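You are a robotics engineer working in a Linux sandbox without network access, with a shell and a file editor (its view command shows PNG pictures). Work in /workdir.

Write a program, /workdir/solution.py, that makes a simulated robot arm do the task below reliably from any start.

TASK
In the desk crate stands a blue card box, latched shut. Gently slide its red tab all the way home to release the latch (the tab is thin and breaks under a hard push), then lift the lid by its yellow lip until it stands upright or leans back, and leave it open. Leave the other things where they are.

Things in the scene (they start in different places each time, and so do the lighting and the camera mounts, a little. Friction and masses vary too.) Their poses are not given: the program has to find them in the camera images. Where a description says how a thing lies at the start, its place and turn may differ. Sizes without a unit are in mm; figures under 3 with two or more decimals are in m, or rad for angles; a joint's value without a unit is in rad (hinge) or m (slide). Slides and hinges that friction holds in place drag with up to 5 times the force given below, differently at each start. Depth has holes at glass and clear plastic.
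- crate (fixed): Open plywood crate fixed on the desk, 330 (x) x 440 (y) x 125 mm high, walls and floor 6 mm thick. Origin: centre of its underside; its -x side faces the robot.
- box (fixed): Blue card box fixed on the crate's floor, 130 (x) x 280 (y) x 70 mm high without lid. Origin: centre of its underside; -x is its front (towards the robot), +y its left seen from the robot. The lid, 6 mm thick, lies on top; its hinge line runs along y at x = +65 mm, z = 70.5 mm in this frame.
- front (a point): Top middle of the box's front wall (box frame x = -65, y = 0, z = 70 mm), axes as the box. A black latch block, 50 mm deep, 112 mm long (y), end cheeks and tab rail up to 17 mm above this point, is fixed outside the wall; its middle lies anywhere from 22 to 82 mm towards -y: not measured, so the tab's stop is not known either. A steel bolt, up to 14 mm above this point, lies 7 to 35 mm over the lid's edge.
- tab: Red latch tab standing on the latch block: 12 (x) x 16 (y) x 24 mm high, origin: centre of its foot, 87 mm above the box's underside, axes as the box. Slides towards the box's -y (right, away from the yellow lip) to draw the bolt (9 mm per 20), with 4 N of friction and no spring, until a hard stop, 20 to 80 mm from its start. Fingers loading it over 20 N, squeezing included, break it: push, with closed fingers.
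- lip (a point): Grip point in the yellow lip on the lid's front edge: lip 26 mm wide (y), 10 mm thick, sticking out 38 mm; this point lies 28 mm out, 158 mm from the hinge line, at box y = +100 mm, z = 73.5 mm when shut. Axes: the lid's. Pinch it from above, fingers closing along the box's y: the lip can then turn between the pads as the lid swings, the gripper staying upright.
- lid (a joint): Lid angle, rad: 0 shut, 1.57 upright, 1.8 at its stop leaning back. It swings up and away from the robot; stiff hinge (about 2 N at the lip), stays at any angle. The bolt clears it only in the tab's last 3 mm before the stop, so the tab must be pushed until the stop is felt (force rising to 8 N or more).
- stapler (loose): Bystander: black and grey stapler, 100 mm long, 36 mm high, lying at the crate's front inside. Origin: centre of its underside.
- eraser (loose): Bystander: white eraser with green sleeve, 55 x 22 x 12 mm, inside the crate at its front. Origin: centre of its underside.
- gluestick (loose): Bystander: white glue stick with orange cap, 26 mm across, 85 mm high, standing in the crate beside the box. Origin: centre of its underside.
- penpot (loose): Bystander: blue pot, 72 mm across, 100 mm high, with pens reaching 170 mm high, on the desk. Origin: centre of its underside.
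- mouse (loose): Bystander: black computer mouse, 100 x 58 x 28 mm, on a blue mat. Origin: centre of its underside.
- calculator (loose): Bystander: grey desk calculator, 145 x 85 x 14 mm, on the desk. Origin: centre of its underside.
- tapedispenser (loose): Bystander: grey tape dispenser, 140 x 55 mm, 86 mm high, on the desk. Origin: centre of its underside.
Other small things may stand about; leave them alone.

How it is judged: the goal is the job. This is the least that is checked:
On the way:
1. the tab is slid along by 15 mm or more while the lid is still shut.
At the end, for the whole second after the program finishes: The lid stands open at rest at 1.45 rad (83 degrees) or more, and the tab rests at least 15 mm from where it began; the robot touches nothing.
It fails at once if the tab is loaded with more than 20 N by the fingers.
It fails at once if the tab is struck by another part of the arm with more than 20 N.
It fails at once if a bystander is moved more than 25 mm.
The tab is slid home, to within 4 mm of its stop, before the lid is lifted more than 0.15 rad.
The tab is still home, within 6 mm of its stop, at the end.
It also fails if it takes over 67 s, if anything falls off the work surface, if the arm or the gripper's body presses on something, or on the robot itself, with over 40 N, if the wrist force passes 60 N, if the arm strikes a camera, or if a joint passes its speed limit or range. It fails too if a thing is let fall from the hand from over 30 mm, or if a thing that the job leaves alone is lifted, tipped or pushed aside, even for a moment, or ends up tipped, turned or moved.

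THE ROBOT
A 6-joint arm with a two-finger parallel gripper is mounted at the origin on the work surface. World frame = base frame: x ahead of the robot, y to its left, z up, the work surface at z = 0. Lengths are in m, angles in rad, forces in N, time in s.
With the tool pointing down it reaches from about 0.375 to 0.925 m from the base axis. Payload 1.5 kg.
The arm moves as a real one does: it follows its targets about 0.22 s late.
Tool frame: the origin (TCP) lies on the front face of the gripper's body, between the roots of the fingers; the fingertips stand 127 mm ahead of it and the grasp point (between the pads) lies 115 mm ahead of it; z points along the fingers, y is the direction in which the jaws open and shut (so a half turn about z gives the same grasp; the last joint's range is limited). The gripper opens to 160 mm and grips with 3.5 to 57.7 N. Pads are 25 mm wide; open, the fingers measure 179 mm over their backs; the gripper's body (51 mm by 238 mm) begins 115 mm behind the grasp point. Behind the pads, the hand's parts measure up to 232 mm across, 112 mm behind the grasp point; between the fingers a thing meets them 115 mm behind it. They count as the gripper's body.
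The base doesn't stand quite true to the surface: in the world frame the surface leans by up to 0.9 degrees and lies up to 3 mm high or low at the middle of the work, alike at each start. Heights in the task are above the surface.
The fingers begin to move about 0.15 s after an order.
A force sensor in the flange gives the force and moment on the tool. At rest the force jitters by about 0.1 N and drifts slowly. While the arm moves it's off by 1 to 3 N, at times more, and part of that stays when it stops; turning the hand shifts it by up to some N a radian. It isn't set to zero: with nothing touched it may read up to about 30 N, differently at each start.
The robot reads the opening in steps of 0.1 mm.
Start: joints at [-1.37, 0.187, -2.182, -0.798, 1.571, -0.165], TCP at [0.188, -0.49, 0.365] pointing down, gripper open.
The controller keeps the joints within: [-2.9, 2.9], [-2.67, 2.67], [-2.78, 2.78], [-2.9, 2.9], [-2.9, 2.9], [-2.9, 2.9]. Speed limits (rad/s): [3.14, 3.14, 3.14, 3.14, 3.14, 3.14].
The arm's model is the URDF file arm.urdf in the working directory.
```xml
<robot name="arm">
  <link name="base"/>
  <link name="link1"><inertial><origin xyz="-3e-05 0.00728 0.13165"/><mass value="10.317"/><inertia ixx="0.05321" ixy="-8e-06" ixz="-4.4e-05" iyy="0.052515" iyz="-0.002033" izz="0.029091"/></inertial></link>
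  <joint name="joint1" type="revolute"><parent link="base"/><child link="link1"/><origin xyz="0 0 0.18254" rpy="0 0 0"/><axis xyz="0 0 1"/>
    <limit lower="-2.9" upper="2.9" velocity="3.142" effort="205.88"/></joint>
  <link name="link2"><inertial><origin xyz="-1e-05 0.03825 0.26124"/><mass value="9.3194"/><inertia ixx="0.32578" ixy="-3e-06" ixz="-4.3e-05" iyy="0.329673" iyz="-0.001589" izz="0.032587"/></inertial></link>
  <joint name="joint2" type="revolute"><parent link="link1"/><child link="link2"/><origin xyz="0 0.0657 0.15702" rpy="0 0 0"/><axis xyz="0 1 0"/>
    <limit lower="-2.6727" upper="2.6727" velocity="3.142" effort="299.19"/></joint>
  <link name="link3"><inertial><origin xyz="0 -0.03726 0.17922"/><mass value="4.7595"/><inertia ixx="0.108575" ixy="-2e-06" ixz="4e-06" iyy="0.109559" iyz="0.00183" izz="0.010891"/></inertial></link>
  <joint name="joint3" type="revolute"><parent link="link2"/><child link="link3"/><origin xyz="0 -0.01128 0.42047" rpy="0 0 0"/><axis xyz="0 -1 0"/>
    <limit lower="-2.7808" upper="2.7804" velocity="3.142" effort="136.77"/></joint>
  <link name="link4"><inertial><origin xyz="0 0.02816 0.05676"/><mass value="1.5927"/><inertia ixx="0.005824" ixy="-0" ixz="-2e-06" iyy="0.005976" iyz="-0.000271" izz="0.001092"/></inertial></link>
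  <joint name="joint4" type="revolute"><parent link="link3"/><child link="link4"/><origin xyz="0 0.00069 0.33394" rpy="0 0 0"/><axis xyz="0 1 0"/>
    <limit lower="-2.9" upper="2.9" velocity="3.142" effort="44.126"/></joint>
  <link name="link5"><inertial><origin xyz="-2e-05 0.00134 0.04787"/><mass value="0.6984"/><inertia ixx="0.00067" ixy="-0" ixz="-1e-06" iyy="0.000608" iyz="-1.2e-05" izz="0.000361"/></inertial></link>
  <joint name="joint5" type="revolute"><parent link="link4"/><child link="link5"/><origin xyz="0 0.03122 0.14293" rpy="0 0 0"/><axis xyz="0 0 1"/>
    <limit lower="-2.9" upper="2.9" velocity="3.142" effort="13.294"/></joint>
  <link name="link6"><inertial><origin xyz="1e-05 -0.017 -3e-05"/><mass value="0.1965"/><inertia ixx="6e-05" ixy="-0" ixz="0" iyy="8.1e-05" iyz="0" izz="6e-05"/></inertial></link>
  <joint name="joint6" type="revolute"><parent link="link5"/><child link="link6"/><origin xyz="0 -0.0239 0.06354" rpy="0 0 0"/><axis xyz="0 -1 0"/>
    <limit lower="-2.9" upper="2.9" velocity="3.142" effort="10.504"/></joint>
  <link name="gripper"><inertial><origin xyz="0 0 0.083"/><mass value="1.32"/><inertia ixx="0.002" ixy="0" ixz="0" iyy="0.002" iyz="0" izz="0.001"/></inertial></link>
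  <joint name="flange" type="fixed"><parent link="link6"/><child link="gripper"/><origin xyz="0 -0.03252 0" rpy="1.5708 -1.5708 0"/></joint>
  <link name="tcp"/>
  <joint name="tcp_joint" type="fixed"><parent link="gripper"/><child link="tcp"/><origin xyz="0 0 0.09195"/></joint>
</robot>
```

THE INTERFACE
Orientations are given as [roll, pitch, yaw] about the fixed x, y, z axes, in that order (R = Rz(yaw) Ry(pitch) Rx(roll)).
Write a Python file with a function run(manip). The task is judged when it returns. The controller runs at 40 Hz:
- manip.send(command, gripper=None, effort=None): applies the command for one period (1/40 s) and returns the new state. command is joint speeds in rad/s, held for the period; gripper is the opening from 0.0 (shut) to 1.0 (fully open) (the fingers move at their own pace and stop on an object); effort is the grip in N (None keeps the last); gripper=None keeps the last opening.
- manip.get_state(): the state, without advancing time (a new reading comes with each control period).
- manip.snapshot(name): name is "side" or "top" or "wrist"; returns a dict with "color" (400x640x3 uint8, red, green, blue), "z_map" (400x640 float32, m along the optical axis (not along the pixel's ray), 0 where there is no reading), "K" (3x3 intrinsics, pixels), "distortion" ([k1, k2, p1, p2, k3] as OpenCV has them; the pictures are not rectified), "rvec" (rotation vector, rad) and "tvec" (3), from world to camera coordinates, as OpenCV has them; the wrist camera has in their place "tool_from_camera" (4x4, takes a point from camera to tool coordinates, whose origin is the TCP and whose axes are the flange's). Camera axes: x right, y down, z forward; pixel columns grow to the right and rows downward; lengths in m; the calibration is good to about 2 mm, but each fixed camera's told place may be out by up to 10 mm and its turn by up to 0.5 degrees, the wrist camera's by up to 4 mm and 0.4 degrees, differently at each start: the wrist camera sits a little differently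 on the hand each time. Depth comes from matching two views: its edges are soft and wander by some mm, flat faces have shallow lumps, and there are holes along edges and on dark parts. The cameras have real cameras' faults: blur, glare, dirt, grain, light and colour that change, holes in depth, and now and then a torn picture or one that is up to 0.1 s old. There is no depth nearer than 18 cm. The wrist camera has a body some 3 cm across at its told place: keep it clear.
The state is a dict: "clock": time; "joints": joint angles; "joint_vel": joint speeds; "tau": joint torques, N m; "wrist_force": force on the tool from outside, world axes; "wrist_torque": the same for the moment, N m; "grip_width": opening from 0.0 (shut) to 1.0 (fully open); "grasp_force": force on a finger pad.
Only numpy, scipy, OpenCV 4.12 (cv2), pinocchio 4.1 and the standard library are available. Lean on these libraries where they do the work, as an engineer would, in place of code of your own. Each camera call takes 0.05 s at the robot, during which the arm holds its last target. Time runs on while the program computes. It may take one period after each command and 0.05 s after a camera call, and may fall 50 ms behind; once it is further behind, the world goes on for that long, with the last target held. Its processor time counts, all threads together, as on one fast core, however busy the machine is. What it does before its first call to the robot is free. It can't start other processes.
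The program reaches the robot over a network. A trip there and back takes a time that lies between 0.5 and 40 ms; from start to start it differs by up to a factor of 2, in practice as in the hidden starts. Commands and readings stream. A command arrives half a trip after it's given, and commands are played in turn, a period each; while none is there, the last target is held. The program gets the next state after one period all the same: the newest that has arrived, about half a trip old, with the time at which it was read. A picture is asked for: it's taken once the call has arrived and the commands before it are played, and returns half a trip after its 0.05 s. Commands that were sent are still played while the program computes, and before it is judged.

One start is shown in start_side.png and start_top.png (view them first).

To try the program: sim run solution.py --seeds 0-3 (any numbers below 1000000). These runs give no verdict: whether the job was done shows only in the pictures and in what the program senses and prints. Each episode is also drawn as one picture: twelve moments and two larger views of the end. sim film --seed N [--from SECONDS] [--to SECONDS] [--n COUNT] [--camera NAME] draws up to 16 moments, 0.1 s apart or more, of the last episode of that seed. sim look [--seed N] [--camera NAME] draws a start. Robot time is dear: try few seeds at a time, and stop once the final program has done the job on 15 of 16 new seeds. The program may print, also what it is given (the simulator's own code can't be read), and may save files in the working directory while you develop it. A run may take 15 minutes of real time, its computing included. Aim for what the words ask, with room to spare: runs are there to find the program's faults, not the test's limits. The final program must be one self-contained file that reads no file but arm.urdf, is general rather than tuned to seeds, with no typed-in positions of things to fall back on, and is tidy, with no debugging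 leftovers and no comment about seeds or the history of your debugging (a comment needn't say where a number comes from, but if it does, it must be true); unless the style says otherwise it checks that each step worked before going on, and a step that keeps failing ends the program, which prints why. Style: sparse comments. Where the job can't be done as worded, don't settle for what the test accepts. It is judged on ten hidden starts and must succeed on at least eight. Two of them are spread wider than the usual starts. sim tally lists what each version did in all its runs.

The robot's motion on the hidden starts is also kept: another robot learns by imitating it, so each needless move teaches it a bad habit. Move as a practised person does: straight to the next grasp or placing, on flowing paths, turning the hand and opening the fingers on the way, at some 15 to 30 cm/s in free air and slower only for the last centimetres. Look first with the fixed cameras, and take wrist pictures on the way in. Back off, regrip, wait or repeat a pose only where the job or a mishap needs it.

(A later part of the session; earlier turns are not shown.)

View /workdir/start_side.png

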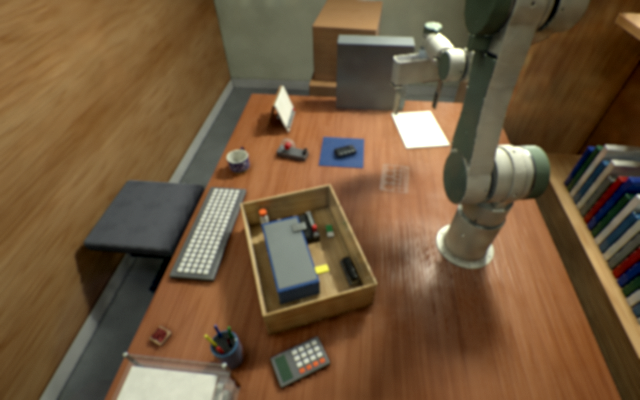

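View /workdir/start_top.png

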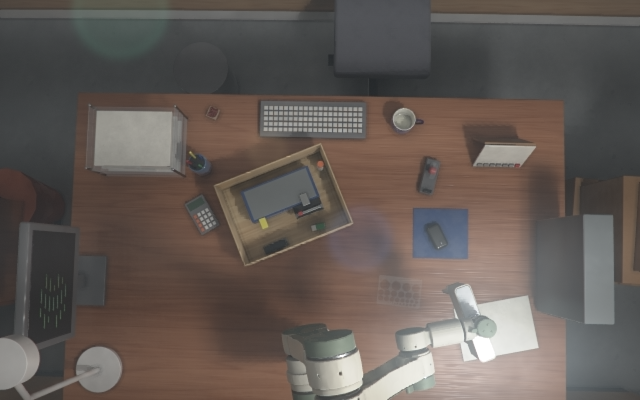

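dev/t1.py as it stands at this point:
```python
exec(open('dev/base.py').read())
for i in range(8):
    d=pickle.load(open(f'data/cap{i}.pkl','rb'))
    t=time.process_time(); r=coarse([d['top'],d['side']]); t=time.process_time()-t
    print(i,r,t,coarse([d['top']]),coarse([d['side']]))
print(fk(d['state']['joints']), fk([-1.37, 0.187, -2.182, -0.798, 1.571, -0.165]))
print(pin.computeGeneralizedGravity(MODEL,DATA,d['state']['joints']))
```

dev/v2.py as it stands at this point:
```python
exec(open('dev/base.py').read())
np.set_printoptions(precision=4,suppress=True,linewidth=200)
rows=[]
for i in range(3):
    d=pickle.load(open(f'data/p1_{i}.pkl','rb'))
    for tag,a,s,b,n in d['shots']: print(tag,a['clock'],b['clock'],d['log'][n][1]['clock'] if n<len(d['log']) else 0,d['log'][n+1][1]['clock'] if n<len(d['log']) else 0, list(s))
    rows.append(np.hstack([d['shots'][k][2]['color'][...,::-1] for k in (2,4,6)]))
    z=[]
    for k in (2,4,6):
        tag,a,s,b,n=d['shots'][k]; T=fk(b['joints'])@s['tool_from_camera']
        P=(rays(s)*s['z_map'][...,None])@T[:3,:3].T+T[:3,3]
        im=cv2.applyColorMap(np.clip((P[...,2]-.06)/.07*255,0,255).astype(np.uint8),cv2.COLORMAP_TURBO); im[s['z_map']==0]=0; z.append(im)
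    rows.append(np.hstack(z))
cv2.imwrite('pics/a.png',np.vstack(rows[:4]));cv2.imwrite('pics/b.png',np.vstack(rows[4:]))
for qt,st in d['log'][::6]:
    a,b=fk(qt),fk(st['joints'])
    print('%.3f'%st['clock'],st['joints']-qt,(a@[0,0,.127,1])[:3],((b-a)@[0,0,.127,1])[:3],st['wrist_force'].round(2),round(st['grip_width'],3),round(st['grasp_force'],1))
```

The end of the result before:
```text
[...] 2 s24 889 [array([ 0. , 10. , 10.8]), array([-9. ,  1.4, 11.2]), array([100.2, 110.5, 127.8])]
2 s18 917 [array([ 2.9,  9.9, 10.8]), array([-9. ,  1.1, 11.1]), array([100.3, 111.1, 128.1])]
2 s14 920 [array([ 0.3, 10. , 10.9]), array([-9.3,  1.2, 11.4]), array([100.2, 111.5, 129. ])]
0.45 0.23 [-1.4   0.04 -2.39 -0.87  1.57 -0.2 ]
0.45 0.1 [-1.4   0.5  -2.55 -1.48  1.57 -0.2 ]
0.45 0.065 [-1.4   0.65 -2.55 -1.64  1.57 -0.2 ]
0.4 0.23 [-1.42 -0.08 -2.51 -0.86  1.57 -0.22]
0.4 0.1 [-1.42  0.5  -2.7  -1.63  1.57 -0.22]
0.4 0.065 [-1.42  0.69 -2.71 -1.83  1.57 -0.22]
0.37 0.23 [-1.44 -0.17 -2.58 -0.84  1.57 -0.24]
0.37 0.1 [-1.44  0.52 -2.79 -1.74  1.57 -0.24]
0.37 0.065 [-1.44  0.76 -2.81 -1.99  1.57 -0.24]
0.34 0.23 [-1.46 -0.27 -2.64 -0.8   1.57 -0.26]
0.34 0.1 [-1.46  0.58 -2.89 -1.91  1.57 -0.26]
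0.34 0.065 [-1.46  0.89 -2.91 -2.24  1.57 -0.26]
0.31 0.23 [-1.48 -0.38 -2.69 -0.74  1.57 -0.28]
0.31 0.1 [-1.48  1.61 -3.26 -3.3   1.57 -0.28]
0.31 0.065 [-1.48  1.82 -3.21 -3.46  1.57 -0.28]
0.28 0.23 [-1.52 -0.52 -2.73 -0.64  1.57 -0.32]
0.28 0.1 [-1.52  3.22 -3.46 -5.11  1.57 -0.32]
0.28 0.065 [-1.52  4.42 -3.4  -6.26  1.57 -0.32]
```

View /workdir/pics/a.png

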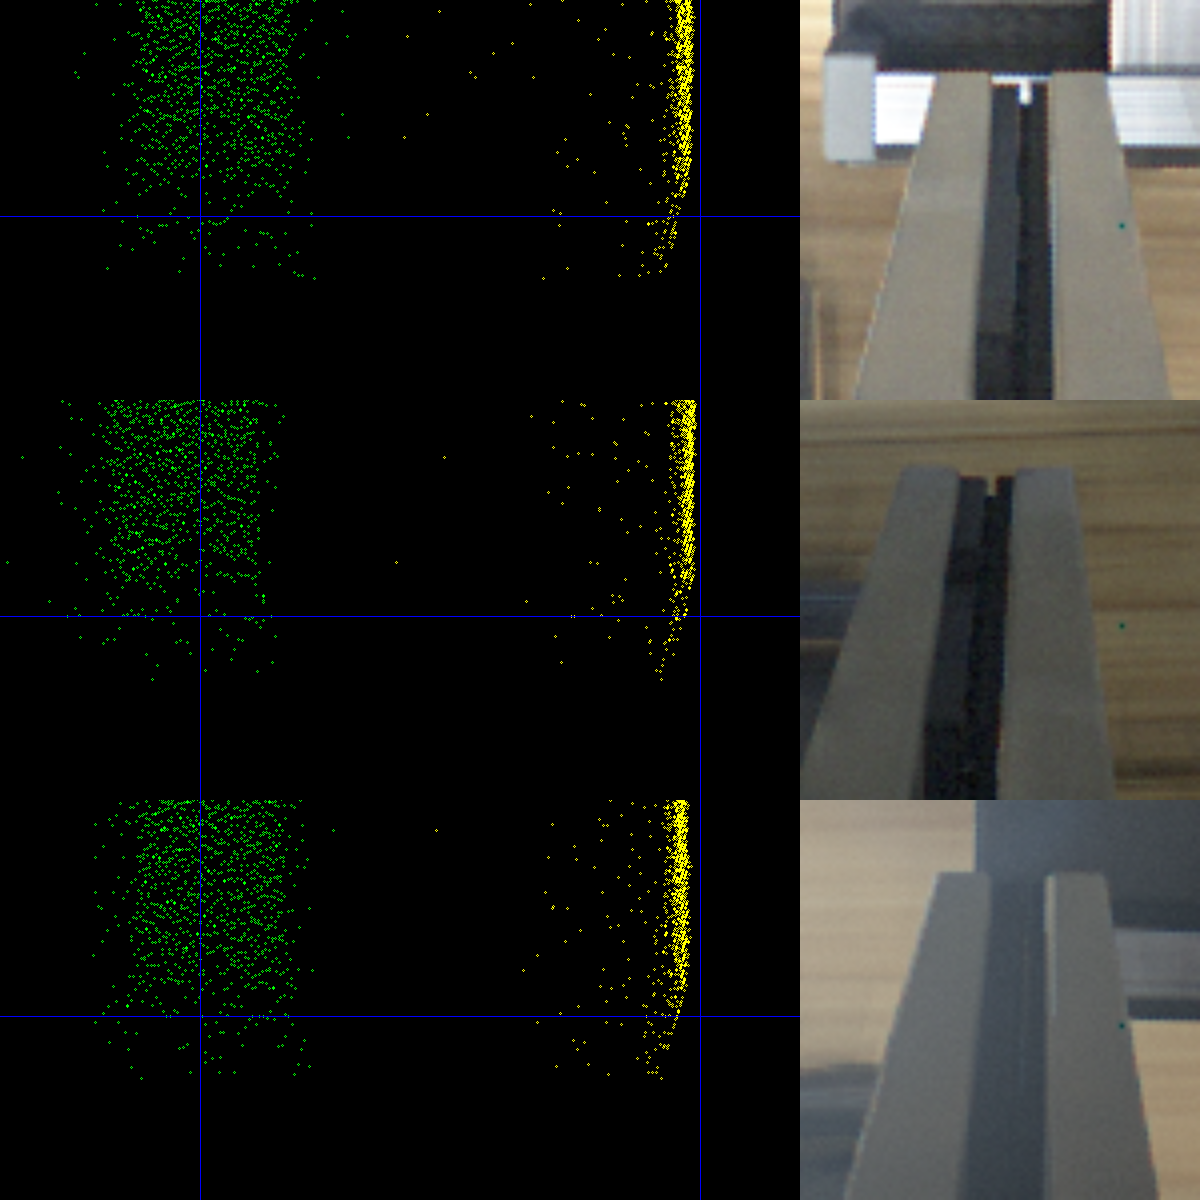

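```bash
cd /workdir; cat > solution.py <<'E'
"""Slide the card box's latch tab home, then swing the lid open by its lip."""
import cv2
import numpy as np
import pinocchio as pin
from scipy.optimize import least_squares

DT = 1 / 40
START_JOINTS = np.array([-1.37, 0.187, -2.182, -0.798, 1.571, -0.165])
TIP = 0.127                 # fingertips ahead of the TCP
PAD_TO_TIP = 0.012
FINGER = 0.0095             # thickness of one finger
FULL_OPENING = 0.160
UPRIGHT_RADIUS = 0.40       # nearer the base the hand leans, to spare the elbow's range

# Box frame: origin in the middle of the underside, -x to the front.
CRATE_FLOOR = 0.006
LID_HALF = np.array([0.065, 0.140])
LID_TOP = 0.076
HINGE = np.array([0.065, 0.100, 0.0705])    # level with the lip
LIP_GRIP = np.array([-0.158, 0.003])        # (x, z) from the hinge, lid shut
LIP_CENTRE = np.array([-0.084, 0.100])
LIP_HALF = np.array([0.019, 0.013])
TAB_FOOT, TAB_TOP, TAB_HALF = 0.087, 0.111, 0.008
LATCH_LENGTH = 0.112
STOP_FROM_MIDDLE = 0.040    # where the stop is expected; the fingers confirm it

PUSH_HEIGHT = TAB_FOOT + 0.009
PUSH_GAP = 0.010
PUSH_LIMIT = 16.0
LIP_OPENING = 0.056
LID_GOAL = 1.68
LID_OPEN = 1.50

RAYS = {}


class Failure(Exception):
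    pass


def smoothstep(u):
    u = np.clip(u, 0, 1)
    return u * u * (3 - 2 * u)


def progress(t, duration, ramp):
    """Share of a move done at time t: smooth ramps about a steady speed."""
    def ramped(t):
        u = np.clip(t / ramp, 0, 1)
        return ramp * (u ** 3 - u ** 4 / 2) + max(t - ramp, 0)
    return (ramped(t) - ramped(t - duration + ramp)) / (duration - ramp)


def transform(T, points):
    return points @ T[:3, :3].T + T[:3, 3]


class Arm:
    """Steers the pose (fingertip x, y, z, hand yaw) as a sum of overlapping moves."""

    def __init__(self, manip):
        self.model = pin.buildModelFromUrdf("arm.urdf")
        self.data = self.model.createData()
        self.tcp = self.model.getFrameId("tcp")
        self.manip = manip
        self.state = manip.get_state()
        self.target = START_JOINTS.copy()
        T = self.tool(self.target)
        self.origin = np.r_[T[:3, 3] + TIP * T[:3, 2], np.arctan2(T[1, 0], T[0, 0])]
        self.moves = []
        self.time = 0.0
        self.opening = self.effort = None
        self.forces = [self.state["wrist_force"]]
        self.zero = self.forces[0]

    def tool(self, q):
        pin.framesForwardKinematics(self.model, self.data, q)
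        return self.data.oMf[self.tcp].homogeneous

    def joints_for(self, pose):
        inside = UPRIGHT_RADIUS - np.hypot(*pose[:2])
        lean = 0.04 * np.logaddexp(0, inside / 0.01)
        R = pin.rpy.rpyToMatrix(np.pi, lean, pose[3])
        p = pose[:3] - TIP * R[:, 2]
        q = self.target.copy()
        for _ in range(3):
            T = self.tool(q)
            J = pin.computeFrameJacobian(self.model, self.data, q, self.tcp, pin.LOCAL_WORLD_ALIGNED)
            q += np.linalg.solve(J, np.r_[p - T[:3, 3], pin.log3(R @ T[:3, :3].T)])
        return q

    @property
    def tip(self):
        return transform(self.tool(self.state["joints"]), np.array([0, 0, TIP]))

    @property
    def pose(self):
        return self.origin + sum(curve(progress(self.time - start, duration, ramp))
                                 for curve, start, duration, ramp in self.moves)

    @property
    def goal(self):
        return self.origin + sum(move[0](1.0) for move in self.moves)

    @property
    def remaining(self):
        return max((start + duration - self.time for _, start, duration, _ in self.moves), default=0)

    @property
    def width(self):
        return self.state["grip_width"] * FULL_OPENING

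    def force(self, samples=3):
        return np.mean(self.forces[-samples:], axis=0) - self.zero

    def tare(self, samples=8):
        self.zero = np.mean(self.forces[-samples:], axis=0)

    def grip(self, width, effort=None):
        self.opening, self.effort = width / FULL_OPENING, effort

    def follow(self, curve, duration, ramp=np.inf):
        """Add a move; curve(s) is the displacement for s from 0 to 1."""
        self.moves.append((curve, self.time, duration, min(ramp, duration / 2)))

    def head_for(self, point, yaw, duration, ramp=np.inf):
        shift = np.r_[point, yaw] - self.goal
        self.follow(lambda s: s * shift, duration, ramp)

    def halt(self):
        self.origin, self.moves = self.pose, []

    def step(self, velocity=(0, 0, 0)):
        self.time += DT
        self.origin = self.origin + np.r_[velocity, 0] * DT
        q = self.joints_for(self.pose)
        if (np.abs(q) > self.model.upperPositionLimit - 0.005).any() or np.abs(q - self.target).max() > 2.8 * DT:
            raise Failure("the path leaves the arm's reach")
        self.state = self.manip.send((q - self.target) / DT, gripper=self.opening, effort=self.effort)
        self.target = q
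        self.forces.append(self.state["wrist_force"])

    def run_until(self, remaining=0.0):
        while self.remaining > remaining + 1e-6:
            self.step()

    def wait(self, duration):
        for _ in range(round(duration / DT)):
            self.step()

    def look(self):
        """A wrist picture, the tool's pose when it was taken, and the tool's twist."""
        before = self.state
        shot = self.manip.snapshot("wrist")
        self.state = after = self.manip.get_state()
        speed = (after["joints"] - before["joints"]) / max(after["clock"] - before["clock"], DT)
        q = after["joints"] - 0.05 * speed
        J = pin.computeFrameJacobian(self.model, self.data, q, self.tcp, pin.WORLD)
        return shot, self.tool(q), pin.Motion(J @ speed)


class Box:
    """What is known of the box: its pose, and the tab and latch in its frame."""

    def __init__(self, pose, tab):
        self.pose = pose        # x, y, z, roll, pitch, yaw
        self.tab = tab
        self.latch_middle = None
        self.camera_offset = None
        self.sightings = []

    @property
    def frame(self):
        return frame_of(self.pose)

    @property
    def yaw(self):
        return self.pose[5]

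    def world(self, point):
        return transform(self.frame, np.asarray(point))

    def local(self, point):
        return transform(np.linalg.inv(self.frame), point)

    def add_sighting(self, pose, twist):
        """Fuse sightings; a picture's unknown age blurs each along the camera's motion."""
        drift = 0.04 * np.r_[twist.linear + np.cross(twist.angular, pose[:3]), twist.angular]
        spread = np.diag([0.001] * 3 + [0.004] * 3) ** 2 + np.outer(drift, drift)
        self.sightings.append((np.linalg.inv(spread), pose))
        self.pose = np.linalg.solve(sum(w for w, _ in self.sightings), sum(w @ p for w, p in self.sightings))


def frame_of(pose):
    return pin.SE3(pin.rpy.rpyToMatrix(pose[3:]), pose[:3]).homogeneous


def rays_of(shot, stride):
    key = (shot["K"].tobytes(), stride)
    if key not in RAYS:
        v, u = np.indices(shot["z_map"].shape, dtype=np.float32)[:, ::stride, ::stride]
        xy = cv2.undistortPoints(np.dstack([u, v]).reshape(-1, 1, 2), shot["K"], np.asarray(shot["distortion"]))
        RAYS[key] = np.dstack([xy.reshape(*u.shape, 2), np.ones_like(u)])
    return RAYS[key]


def fit_plane(points, height, tolerances):
    """Coefficients of z = a x + b y + c through the points near the given height."""
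    A = np.c_[points[:, :2], np.ones(len(points))]
    plane = np.array([0, 0, height])
    for tolerance in tolerances:
        near = np.abs(points[:, 2] - A @ plane) < tolerance
        if near.sum() < 100:
            return None
        plane = np.linalg.lstsq(A[near], points[near, 2], rcond=None)[0]
    return plane


def height_above(plane, points):
    return points[..., 2] - points[..., :2] @ plane[:2] - plane[2]


def desk_cloud(shot):
    """World points within reach, z measured from the desk, and their colours."""
    valid = shot["z_map"] > 0
    R = cv2.Rodrigues(np.asarray(shot["rvec"]))[0]
    points = (rays_of(shot, 1)[valid] * shot["z_map"][valid, None] - np.ravel(shot["tvec"])) @ R
    near = (np.abs(points[:, :2] - [0.6, 0]) < [0.44, 0.64]).all(axis=1)
    points, colours = points[near], shot["color"][valid][near].astype(float)
    desk = fit_plane(points[::9], 0, (0.03, 0.012, 0.008))
    if desk is None:
        return None
    points[:, 2] = height_above(desk, points)
    return points, colours


def match_lid(points):
    """Score, centre and yaw of the best lid-shaped patch at the lid's height."""
    cell = 0.005
    corner = points[:, :2].min(axis=0)
    index = np.round((points[:, :2] - corner) / cell).astype(int)
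    shape = index.max(axis=0) + 1
    flat = np.ravel_multi_index(index.T, shape)
    level = np.where(np.abs(points[:, 2] - CRATE_FLOOR - LID_TOP) < 0.02, 1.0, -1.0)
    votes = np.bincount(flat, level, shape.prod()) / np.maximum(np.bincount(flat, minlength=shape.prod()), 1)
    votes = votes.reshape(shape).astype(np.float32)
    gx, gy = np.mgrid[-36:37, -36:37] * cell

    def match(yaw):
        x, y = gx * np.cos(yaw) + gy * np.sin(yaw), gy * np.cos(yaw) - gx * np.sin(yaw)
        distance = np.maximum(np.abs(x) - LID_HALF[0], np.abs(y) - LID_HALF[1])
        inside = distance < 0
        around = ~inside & (distance < 0.02) & ((x > -0.06) | (y > 0.04))
        template = (inside / inside.sum() - around / around.sum()).astype(np.float32)
        _, score, _, (j, i) = cv2.minMaxLoc(cv2.filter2D(votes, -1, template, borderType=cv2.BORDER_CONSTANT))
        return score, corner + cell * np.array([i, j]), yaw

    rough = max(map(match, np.radians(np.arange(-80, 81, 10))), key=lambda m: m[0])
    return max(map(match, rough[2] + np.radians(np.arange(-6, 7, 2))), key=lambda m: m[0])


def find_box(manip):
    """Rough box pose and tab place from a fixed camera."""
    for name, least_score in [("top", 1.2), ("top", 1.2), ("side", 0.8), ("top", 0.8), ("side", 0.7)]:
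        cloud = desk_cloud(manip.snapshot(name))
        if cloud is None:
            continue
        points, colours = cloud
        score, centre, yaw = match_lid(points)
        if score < least_score:
            continue
        pose = np.r_[centre, CRATE_FLOOR, 0, 0, yaw]
        local = transform(np.linalg.inv(frame_of(pose)), points)
        rail = (np.abs(local - [-0.105, -0.042, 0.1]) < [0.025, 0.08, 0.03]).all(axis=1)
        if rail.sum() > 20:
            reddest = np.argsort(colours[rail] @ [1, -2, 1])[-5:]
            return Box(pose, np.median(local[rail][reddest, :2], axis=0))
    raise Failure("the fixed cameras do not show the box")


def wrist_cloud(shot, tool, box):
    """Depth, points in the box frame, and the camera's pose in that frame."""
    depth = cv2.medianBlur(shot["z_map"], 3)[::2, ::2]
    points = rays_of(shot, 2) * depth[..., None]
    mount = shot["tool_from_camera"].copy()
    if box.camera_offset is None:
        # The closed fingertips show how far the camera sits aside from its told place.
        in_tool = transform(mount, points[depth > 0])
        tips = in_tool[(np.abs(in_tool - [0.01, 0, 0.112]) < [0.008, 0.022, 0.012]).all(axis=1)]
        if len(tips) > 80:
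            box.camera_offset = np.percentile(tips[:, 1], [10, 90]).mean()
    mount[1, 3] -= box.camera_offset or 0
    camera = np.linalg.inv(box.frame) @ tool @ mount
    return depth, transform(camera, points), camera


def fit_outline(edge):
    """Shift and turn (x, y, yaw) that lay the outline of lid and lip on the edge points."""
    def placed(fit):
        return (edge - fit[:2]) @ pin.rpy.rpyToMatrix(0, 0, fit[2])[:2, :2]

    def distance(fit):
        xy = placed(fit)
        return np.minimum((np.abs(xy) - LID_HALF).max(axis=1), (np.abs(xy - LIP_CENTRE) - LIP_HALF).max(axis=1))

    fit = np.zeros(3)
    for scale in (0.008, 0.0015):
        fit = least_squares(distance, fit, loss="cauchy", f_scale=scale, x_scale=[0.01, 0.01, 0.1],
                            xtol=1e-3, ftol=1e-3, max_nfev=15).x
    xy, close = placed(fit), np.abs(distance(fit)) < 0.0025
    beside_latch = (xy[:, 0] < -0.06) & (xy[:, 1] < 0.04)
    on_end = np.abs(xy[:, 1]) > LID_HALF[1] - 0.003
    if min((close & on_end).sum(), (close & ~on_end).sum()) < 25 or close[~beside_latch].mean() < 0.7:
        return None
    return fit


def measure_box(shot, tool, box):
    """The shut box's pose from a wrist picture and the picture's points in that frame, or None."""
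    depth, points, camera = wrist_cloud(shot, tool, box)
    valid = depth > 0
    inner = points[valid & (np.abs(points[..., :2]) < LID_HALF - 0.02).all(axis=-1)][::3]
    plane = fit_plane(inner, np.median(inner[:, 2]), (0.008, 0.003)) if len(inner) else None
    if plane is None or abs(plane[2] - LID_TOP) > 0.03 or np.hypot(*plane[:2]) > 0.07:
        return None
    height = height_above(plane, points)
    near = (np.abs(points[..., :2] - [-0.01, 0]) < LID_HALF + [0.035, 0.025]).all(axis=-1)
    upper = (valid & (height > -0.012)).astype(np.uint8)
    lower = (valid & (height < -0.025)).astype(np.uint8)
    rim = (upper > cv2.erode(upper, None)) & (cv2.dilate(lower, None, iterations=2) > 0)
    rim &= near & (height < 0.006)
    if rim.sum() < 60:
        return None
    eye = camera[:3, 3]
    above = height_above(plane, eye)
    edge = eye + (points[rim] - eye) * (above / (above - height[rim]))[:, None]
    fit = fit_outline(edge[:, :2])
    if fit is None:
        return None
    R = pin.rpy.rpyToMatrix(plane[1], -plane[0], 0) @ pin.rpy.rpyToMatrix(0, 0, fit[2])
    lid_centre = np.r_[fit[:2], plane @ np.r_[fit[:2], 1]]
    change = pin.SE3(R, lid_centre - LID_TOP * R[:, 2]).homogeneous
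    frame = box.frame @ change
    return np.r_[frame[:3, 3], pin.rpy.matrixToRpy(frame[:3, :3])], transform(np.linalg.inv(change), points[valid])


def measure_latch(points):
    """The tab's (x, y) and the y of the latch block's middle; None where not seen whole."""
    latch = points[(np.abs(points - [-0.098, -0.052, 0.092]) < [0.027, 0.1, 0.026]).all(axis=1)]
    tab = middle = None
    top = latch[latch[:, 2] > TAB_TOP - 0.005, :2]
    if len(top) >= 20:
        top = top[(np.abs(top - np.median(top, axis=0)) < 0.014).all(axis=1)]
    if len(top) >= 20:
        low, high = np.percentile(top, [3, 97], axis=0)
        if (np.abs(high - low - [0.010, 0.014]) < 0.005).all():
            tab = (low + high) / 2
    if len(latch) > 300:
        low, high = np.percentile(latch[:, 1], [0.5, 99.5])
        if abs(high - low - LATCH_LENGTH) < 0.005:
            middle = (low + high) / 2
    return tab, middle


def survey(arm, box):
    """Update the box from a wrist picture; true if the tab was seen."""
    shot, tool, twist = arm.look()
    found = measure_box(shot, tool, box)
    if found is None:
        return False
    box.add_sighting(found[0], twist)
    tab, middle = measure_latch(found[1])
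    if middle is not None:
        box.latch_middle = middle
    if tab is not None:
        box.tab = tab
    return tab is not None


def insist_on_survey(arm, box):
    for _ in range(8):
        if survey(arm, box):
            return
        arm.wait(0.15)
    raise Failure("the wrist camera does not show the lid and the tab")


def behind_tab(box, height):
    return box.world([box.tab[0], box.tab[1] + TAB_HALF + FINGER + PUSH_GAP, height])


def reach_tab(arm, box):
    """Swing round the base to the box and come down beside the tab, looking on the way."""
    start, end = arm.goal, behind_tab(box, TAB_TOP)
    radii = np.hypot(*start[:2]), np.hypot(*end[:2])
    bearings = np.arctan2(start[1], start[0]), np.arctan2(end[1], end[0])
    turn = box.yaw - start[3]

    def swing(s):
        radius, bearing = np.interp(s, (0, 1), radii), np.interp(s, (0, 1), bearings)
        return np.r_[radius * np.array([np.cos(bearing), np.sin(bearing)]) - start[:2], 0, turn * smoothstep(s / 0.9)]

    length = np.hypot(np.mean(radii) * np.ptp(bearings), np.ptp(radii))
    arm.grip(0, 20)
    arm.follow(swing, length / 0.29 + 0.6, ramp=0.6)
    arm.run_until(0.45)
    insist_on_survey(arm, box)
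    arm.head_for(behind_tab(box, TAB_TOP + 0.02), box.yaw, 1.0)
    arm.run_until(0.35)
    insist_on_survey(arm, box)
    arm.head_for(behind_tab(box, PUSH_HEIGHT), box.yaw, 0.7)
    arm.run_until()


def push_tab(arm, box):
    direction = -box.frame[:3, 1]
    contact = box.tab[1] + TAB_HALF + FINGER
    stop = box.latch_middle - STOP_FROM_MIDDLE + TAB_HALF + FINGER
    arm.wait(0.2)
    arm.tare(6)
    speed = 0
    print('push', box.pose, box.tab, box.latch_middle, box.camera_offset, contact, stop)
    while True:
        ahead = box.local(arm.pose[:3])[1] - stop
        load = -arm.force() @ direction
        if load > 13:
            break
        if ahead < -0.012:
            raise Failure("no stop")
        speed = min(np.clip(ahead / 0.3, 0.005, 0.03), speed + 0.2 * DT)
        arm.step(speed * direction)


def lip_tip(box, angle):
    """Where the fingertips are when the pads hold the lip at this lid angle."""
    x, z = LIP_GRIP
    c, s = np.cos(angle), np.sin(angle)
    return box.world(HINGE + [c * x + s * z, 0, c * z - s * x]) - [0, 0, PAD_TO_TIP]


def open_lid(arm, box):
    grip = lip_tip(box, 0)
    arm.head_for(grip + [0, 0, 0.04], box.yaw, 1.2)
    arm.wait(0.35)
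    arm.grip(LIP_OPENING)
    arm.run_until(0.3)
    arm.head_for(grip, box.yaw, 0.6)
    arm.run_until()
    arm.wait(0.2)
    arm.tare(6)
    arm.grip(0, 30)
    arm.wait(0.6)
    arm.follow(lambda s: np.r_[lip_tip(box, s * LID_GOAL) - grip, 0], 2.6, ramp=0.7)
    while arm.remaining > 0:
        arm.step()
        if np.linalg.norm(arm.force()) > 30:
            raise Failure("lid force")
    arm.wait(0.2)
    arm.grip(LIP_OPENING)
    arm.wait(0.3)
    arm.head_for(arm.goal[:3] + [0, 0, 0.05], box.yaw, 0.6)
    arm.run_until()
    arm.wait(0.2)
    arm.look()


def run(manip):
    cv2.setNumThreads(1)
    arm = Arm(manip)
    try:
        box = find_box(manip)
        reach_tab(arm, box)
        push_tab(arm, box)
        open_lid(arm, box)
    except Failure as failure:
        print("Stopped:", failure)
E
cat > dev/t2.py <<'E'
import os; os.environ['OPENBLAS_NUM_THREADS']='1'
import sys,pickle,time; sys.path.insert(0,'.')
from solution import *
cv2.setNumThreads(1)
np.set_printoptions(precision=1,suppress=True,linewidth=200)
class M:
    def __init__(s,d): s.d=d
    def snapshot(s,n): return s.d[n]
    def get_state(s): return s.d['state']
for i in range(8):
    d=pickle.load(open(f'data/cap{i}.pkl','rb')); RAYS.clear(); t=time.process_time()
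    b=find_box(M(d)); print(i,b.pose*1e3,b.tab*1e3,time.process_time()-t, match_lid(desk_cloud(d['top'])[0])[0], match_lid(desk_cloud(d['side'])[0]))
    if i<3:
        arm=Arm(M(d))
        for tag,a,s,bb,n in pickle.load(open(f'data/p1_{i}.pkl','rb'))['shots'][1:]:
            v=(bb['joints']-a['joints'])/(bb['clock']-a['clock'])
            for back in ((0,.05) if tag=='mv' else (0,)):
                t=time.process_time()
                r=measure_box(s,arm.tool(bb['joints']-back*v),b)
                if r is None: print(tag,None); continue
                tab,mid=measure_latch(r[1]); print('  ',tag,back,r[0]*1e3,tab is not None and tab*1e3,mid and round(mid*1e3,1),round(b.camera_offset*1e3,1),round(time.process_time()-t,3))
E
python3 dev/t2.py
```

```text
0 [ 535.   -14.9    6.     0.     0.  -453.8] [-101.9  -35.7] 0.1374622219999999 1.6973967552185059 (0.9430158734321594, array([ 0.5, -0. ]), np.float64(-0.45378560551852565))
   mv 0 [ 532.3    5.7    9.6    4.4    9.2 -428.2] [-99.4 -36.9] -25.3 1.9 0.028
   mv 0.05 [ 527.8  -12.1    9.4    3.3    9.7 -450.4] [-99.4 -36.9] -25.3 1.9 0.014
   mv 0 [ 532.1   -0.8    8.2    2.9   11.  -436.6] [-100.   -35.6] -24.2 1.9 0.015
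   mv 0.05 [ 527.7  -11.7    8.2    2.4   10.8 -451.2] [-100.   -35.7] -24.2 1.9 0.015
mv None
mv None
s24 None
   s18 0 [ 529.8  -14.8    6.9    2.    12.9 -449.8] [-102.9  -35.4] -24.8 1.9 0.015
   s14 0 [ 529.6  -15.2    6.8    1.9   13.1 -449.1] [-102.8  -35.5] -24.9 1.9 0.015
1 [615.  170.    6.    0.    0.   69.8] [-107.6  -59.3] 0.12045271700000004 1.5976450443267822 (1.2626599073410034, array([0.6, 0.1]), np.float64(0.10471975511965977))
mv None
mv None
   mv 0 [621.2 163.8   5.3   3.7  13.7  44.4] [-102.1  -58.8] -78.7 -2.0 0.016
   mv 0.05 [616.9 149.    5.3   2.9  13.2  24.7] [-102.5  -58.8] -78.7 -2.0 0.015
   mv 0 [620.6 156.4   5.1   3.1  14.1  33.4] [-102.6  -59.1] -79.9 -2.0 0.013
   mv 0.05 [617.1 148.9   4.9   2.8  14.5  22.6] [-102.3  -59.1] -79.9 -2.0 0.015
s24 None
   s18 0 [617.4 148.8   4.6   2.6  15.   26. ] [-102.8  -58.6] -79.1 -2.0 0.016
   s14 0 [617.5 148.4   4.5   2.6  14.5  26.2] [-102.9  -58.7] -78.9 -2.0 0.016
2 [ 505.   -20.     6.     0.     0.  -453.8] [-104.8  -23.4] 0.10566683099999996 1.6635226011276245 (0.9223758578300476, array([ 0.5, -0. ]), np.float64(-0.45378560551852565))
   mv 0 [ 491.     1.7    6.5   -4.5   13.6 -457.5] [-99.6 -28.6] -42.3 1.4 0.024
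   mv 0.05 [ 487.8  -16.4    6.7   -5.5   10.5 -478. ] [-99.4 -28.4] -42.1 1.4 0.015
   mv 0 [ 490.9   -5.1    6.5   -5.8   12.1 -459.2] [-100.   -26.7] -40.2 1.4 0.017
   mv 0.05 [ 487.   -15.8    6.4   -6.1   11.7 -473.5] [-100.   -26.7] -40.2 1.4 0.016
   mv 0 [ 488.9  -12.2    6.4   -6.7   11.2 -468.8] False -40.2 1.4 0.016
   mv 0.05 [ 486.2  -17.6    6.3   -6.6   11.9 -476.1] False -40.1 1.4 0.016
   s24 0 [ 486.1  -17.2    6.3   -6.6   12.2 -476.7] [-99.8 -26.4] -41.1 1.4 0.017
s18 None
s14 None
3 [ 520.   -75.     6.     0.     0.  -314.2] [-102.1  -59.1] 0.11009890299999991 1.6974800825119019 (0.9567816853523254, array([ 0.5, -0.1]), np.float64(-0.2792526803190927))
4 [ 610.    70.     6.     0.     0.  -244.3] [-104.9  -38.8] 0.11759616599999978 1.58866548538208 (1.1255460977554321, array([0.6, 0.1]), np.float64(-0.24434609527920614))
5 [555.  160.    6.    0.    0.  -34.9] [-101.2   -7.1] 0.11271256400000018 1.5611820220947266 (1.3489576578140259, array([0.6, 0.2]), np.float64(0.06981317007977317))
6 [ 530.    40.     6.     0.     0.  -209.4] [-102.7  -30.5] 0.11141900299999996 1.6538466215133667 (1.0639269351959229, array([0.5, 0.1]), np.float64(-0.13962634015954636))
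7 [485.   90.    6.    0.    0.   34.9] [-102.   -23.7] 0.11161824299999967 1.6448588371276855 (1.2187209129333496, array([0.5, 0.1]), np.float64(0.03490658503988659))
```

```bash
cd /workdir; cat > dev/t3.py <<'E'
import os; os.environ['OPENBLAS_NUM_THREADS']='1'
import sys,pickle,time; sys.path.insert(0,'.')
import solution as S
from solution import *
np.set_printoptions(precision=1,suppress=True,linewidth=200)
class M:
    def __init__(s,d): s.d=d
    def snapshot(s,n): return s.d[n]
    def get_state(s): return s.d['state']
ims=[]
ls=S.least_squares; last={}
def L(f,x,**k):
    r=ls(f,x,**k); last['x']=r.x; last['r']=r; return r
S.least_squares=L
fo=S.fit_outline
def FO(e):
    r=fo(e); fit=last['x']; xy=(e-fit[:2])@pin.rpy.rpyToMatrix(0,0,fit[2])[:2,:2]
    im=np.zeros((300,480,3),np.uint8); px=lambda p:(int(240-p[1]*1500),int(110-p[0]*1500))
    cv2.rectangle(im,px(LID_HALF),px(-LID_HALF),(255,0,0));cv2.rectangle(im,px(LIP_CENTRE+LIP_HALF),px(LIP_CENTRE-LIP_HALF),(255,0,0))
    for p in xy: cv2.circle(im,px(p),0,(0,255,0))
    cv2.putText(im,'%s %d'%(r is not None,last['r'].nfev),(200,100),0,.6,(255,255,255)); ims.append(im)
    print(len(e),[round(1e3*np.median(v),1) if len(v) else None for v in (xy[(abs(xy[:,0]-.065)<.004)&(abs(xy[:,1])<.13),0],xy[(abs(xy[:,0]+.065)<.004)&(abs(xy[:,1])<.13),0],xy[abs(xy[:,1]-.14)<.004,1],xy[abs(xy[:,1]+.14)<.004,1])])
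    return r
S.fit_outline=FO
for i in range(3):
    d=pickle.load(open(f'data/cap{i}.pkl','rb'));b=find_box(M(d));arm=Arm(M(d))
    for tag,a,s,bb,n in pickle.load(open(f'data/p1_{i}.pkl','rb'))['shots'][1:]:
        v=(bb['joints']-a['joints'])/(bb['clock']-a['clock'])
        r=measure_box(s,arm.tool(bb['joints']-.05*v),b)
ims+= [ims[0]*0]*(20-len(ims))
cv2.imwrite('pics/a.png',np.vstack([np.hstack(ims[k:k+4]) for k in range(0,20,4)]))
E
python3 dev/t3.py
```

View /workdir/pics/a.png

```text
336 [np.float64(64.6), np.float64(-61.8), None, np.float64(-140.0)]
646 [np.float64(64.5), np.float64(-62.3), np.float64(139.0), np.float64(-136.3)]
638 [np.float64(64.6), np.float64(-61.9), np.float64(138.6), np.float64(-136.4)]
630 [np.float64(64.6), np.float64(-61.5), np.float64(138.8), np.float64(-136.4)]
469 [None, np.float64(-65.2), np.float64(139.0), np.float64(-136.4)]
518 [None, np.float64(-65.0), np.float64(139.0), np.float64(-136.3)]
90 [None, np.float64(-63.9), None, np.float64(-140.6)]
360 [None, np.float64(-65.0), np.float64(138.9), np.float64(-136.5)]
420 [None, np.float64(-64.9), np.float64(139.2), np.float64(-136.7)]
555 [np.float64(63.6), np.float64(-62.9), np.float64(139.0), np.float64(-136.6)]
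456 [None, np.float64(-65.0), np.float64(139.2), np.float64(-136.6)]
506 [None, np.float64(-65.0), np.float64(139.3), np.float64(-136.3)]
381 [np.float64(64.6), np.float64(-61.9), None, np.float64(-139.8)]
594 [np.float64(64.7), np.float64(-61.8), np.float64(139.2), np.float64(-136.2)]
601 [np.float64(64.4), np.float64(-62.1), np.float64(138.9), np.float64(-136.4)]
596 [np.float64(64.6), np.float64(-61.9), np.float64(139.0), np.float64(-136.4)]
444 [None, np.float64(-65.0), np.float64(138.9), np.float64(-136.2)]
485 [None, np.float64(-65.0), np.float64(139.0), np.float64(-136.3)]
```

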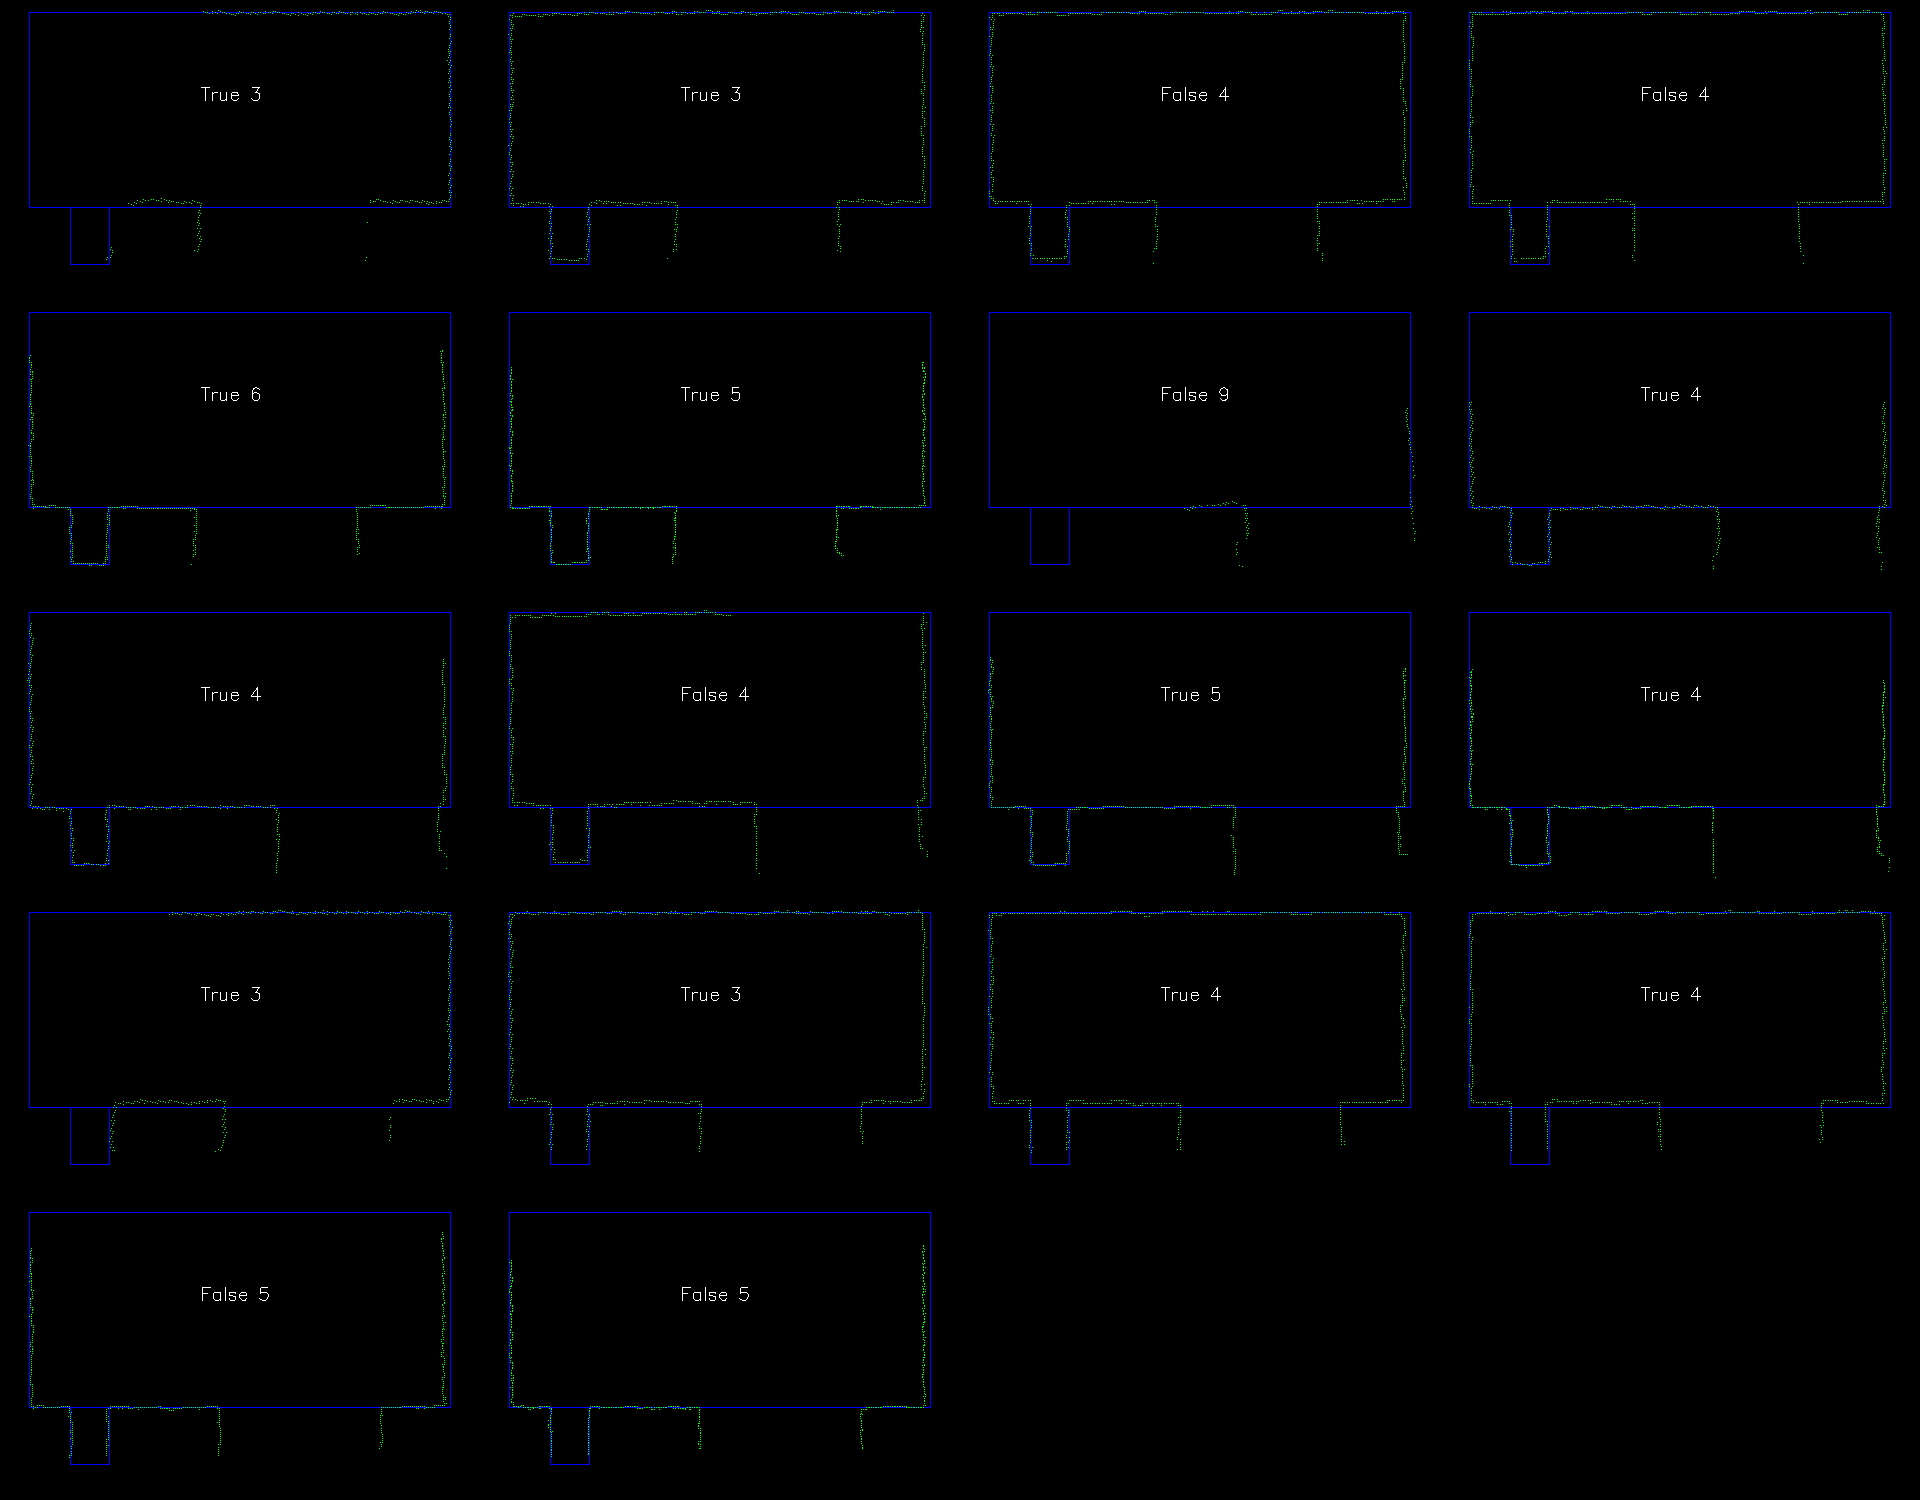

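```bash
cd /workdir; python3 - <<'E'
s=open('solution.py').read()
s=s.replace("LID_HALF = np.array([0.065, 0.140])","LID_CENTRE = np.array([-0.0012, 0])\nLID_HALF = np.array([0.0633, 0.1373])       # as the depth camera sees it")
s=s.replace("LIP_HALF = np.array([0.019, 0.013])","LIP_HALF = np.array([0.0185, 0.0125])")
s=s.replace("""        return np.minimum((np.abs(xy) - LID_HALF).max(axis=1), (np.abs(xy - LIP_CENTRE) - LIP_HALF).max(axis=1))""","""        return np.minimum((np.abs(xy - LID_CENTRE) - LID_HALF).max(axis=1),
                          (np.abs(xy - LIP_CENTRE) - LIP_HALF).max(axis=1))""")
open('solution.py','w').write(s)
s=open('dev/t3.py').read()
s=s.replace("round(1e3*np.median(v),1)","float(round(1e3*np.median(v),1))").replace("xy[abs(xy[:,1]+.14)<.004,1])","xy[abs(xy[:,1]+.138)<.004,1],xy[(abs(xy[:,1]-.113)<.004)&(xy[:,0]<-.07),1],xy[(abs(xy[:,1]-.087)<.004)&(xy[:,0]<-.07),1],xy[(abs(xy[:,1]-.1)<.01)&(xy[:,0]<-.09),0])").replace("xy[:,1]-.14)","xy[:,1]-.138)").replace("xy[:,0]-.065","xy[:,0]-.063")
open('dev/t3.py','w').write(s)
E
python3 dev/t3.py; python3 dev/t2.py | head -30
```

```text
329 [61.9, -63.9, None, -137.3, None, 88.3, None]
625 [62.0, -64.2, 137.4, -137.1, 111.8, 86.8, None]
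612 [61.9, -64.0, 137.3, -137.2, 112.1, 87.3, None]
608 [61.9, -64.2, 137.5, -137.3, 111.1, 87.6, None]
442 [None, -64.6, 137.5, -137.2, 110.9, 87.4, None]
488 [None, -64.3, 137.6, -137.2, 111.3, 87.0, None]
87 [None, -63.5, None, -137.9, None, None, None]
358 [None, -64.5, 137.8, -137.2, 112.2, 86.4, -101.7]
418 [None, -64.5, 137.7, -137.3, 111.0, 87.5, -102.3]
544 [61.9, -64.3, 137.5, -137.3, 111.2, 87.7, -102.5]
452 [None, -64.5, 138.0, -137.5, 111.3, 87.3, -102.7]
501 [None, -64.4, 137.8, -137.3, 111.3, 87.0, -102.7]
374 [61.9, -63.9, None, -137.3, None, 87.7, None]
589 [62.0, -64.2, 137.5, -137.1, 110.9, 86.7, None]
594 [62.1, -64.5, 137.2, -136.8, 111.6, 86.8, None]
589 [62.0, -64.1, 137.4, -137.3, 111.0, 87.0, None]
437 [None, -64.5, 137.4, -137.1, 110.8, 86.6, None]
480 [None, -64.5, 137.6, -137.2, 111.5, 86.4, None]
0 [ 540.   -14.9    6.     0.     0.  -453.8] [-106.4  -37.9] 0.14542292600000006 1.6749662160873413 (0.9108357429504395, array([ 0.5, -0. ]), np.float64(-0.41887902047863906))
   mv 0 [ 533.7    2.1    9.5    3.7    9.2 -427.6] [-102.1  -34.1] -22.5 1.9 0.037
   mv 0.05 [ 529.1  -15.7    9.4    3.3    9.3 -449.7] [-102.1  -34.2] -22.5 1.9 0.019
   mv 0 [ 535.    -0.3    8.2    2.5   11.  -430.8] [-102.7  -36.7] -25.3 1.9 0.017
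   mv 0.05 [ 530.7  -11.3    8.1    2.5   10.8 -445. ] [-102.7  -36.6] -25.3 1.9 0.015
   mv 0 [ 533.1   -7.5    7.7    2.    11.2 -440.4] False -26.0 1.9 0.015
   mv 0.05 [ 529.9  -12.8    7.5    2.2   11.9 -447.5] False -26.0 1.9 0.015
   s24 0 [ 529.8  -12.8    7.2    2.1   12.7 -445.7] [-102.2  -37.4] -26.6 1.9 0.015
   s18 0 [ 529.8  -13.1    6.9    2.    12.9 -445.9] [-102.4  -36.5] -25.9 1.9 0.015
   s14 0 [ 529.7  -13.6    6.8    1.9   13.3 -445.9] [-102.3  -36.6] -26.0 1.9 0.017
1 [615.  170.    6.    0.    0.   69.8] [-107.6  -59.3] 0.11540530500000001 1.553032636642456 (1.226680040359497, array([0.6, 0.1]), np.float64(0.10471975511965977))
mv None
mv None
   mv 0 [620.9 165.1   5.3   3.6  13.7  50.8] [-102.3  -59.5] -79.4 -2.0 0.014
   mv 0.05 [616.5 150.2   5.3   3.   13.5  29.1] [-102.4  -59.6] -79.4 -2.0 0.016
   mv 0 [620.5 158.    5.1   3.3  13.8  41.8] [-103.   -59.8] -80.7 -2.0 0.015
   mv 0.05 [617.  150.4   5.    3.3  14.3  30.4] [-103.1  -59.8] -80.7 -2.0 0.017
   s24 0 [616.7 150.3   4.8   3.   15.5  29.9] [-102.8  -60.1] -79.9 -2.0 0.016
   s18 0 [617.  150.1   4.6   2.8  15.1  30. ] [-102.8  -59.5] -80.1 -2.0 0.016
   s14 0 [617.3 149.9   4.5   2.7  14.5  32.3] [-103.1  -59.7] -79.8 -2.0 0.017
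2 [ 505.   -20.     6.     0.     0.  -453.8] [-104.8  -23.4] 0.11247036399999999 1.6040112972259521 (0.889988124370575, array([ 0.5, -0. ]), np.float64(-0.41887902047863906))
   mv 0 [ 492.1   -1.8    6.5   -4.6   13.6 -453.6] [-102.2  -25.6] -39.3 1.4 0.027
   mv 0.05 [ 489.   -19.9    6.7   -5.5   10.1 -476.3] [-102.1  -25.7] -39.4 1.4 0.016
   mv 0 [ 494.1   -4.9    6.5   -5.7   11.4 -456.8] [-102.6  -28.2] -41.6 1.4 0.018
   mv 0.05 [ 490.2  -15.6    6.4   -6.2   11.1 -471. ] [-102.6  -28.2] -41.6 1.4 0.017
   mv 0 [ 491.9  -11.9    6.3   -6.7   11.  -466.3] False -41.6 1.4 0.017
   mv 0.05 [ 489.2  -17.3    6.3   -6.5   11.4 -473.5] False -41.6 1.4 0.017
   s24 0 [ 489.2  -17.1    6.2   -6.7   12.  -475.1] [-102.5  -27.8] -42.5 1.4 0.016
   s18 0 [ 489.5  -17.2    5.9   -6.7   11.4 -473. ] [-102.6  -27.9] -42.3 1.4 0.017
   s14 0 [ 489.4  -17.2    5.7   -6.8   11.3 -472.9] [-102.2  -27.8] -42.9 1.4 0.017
```

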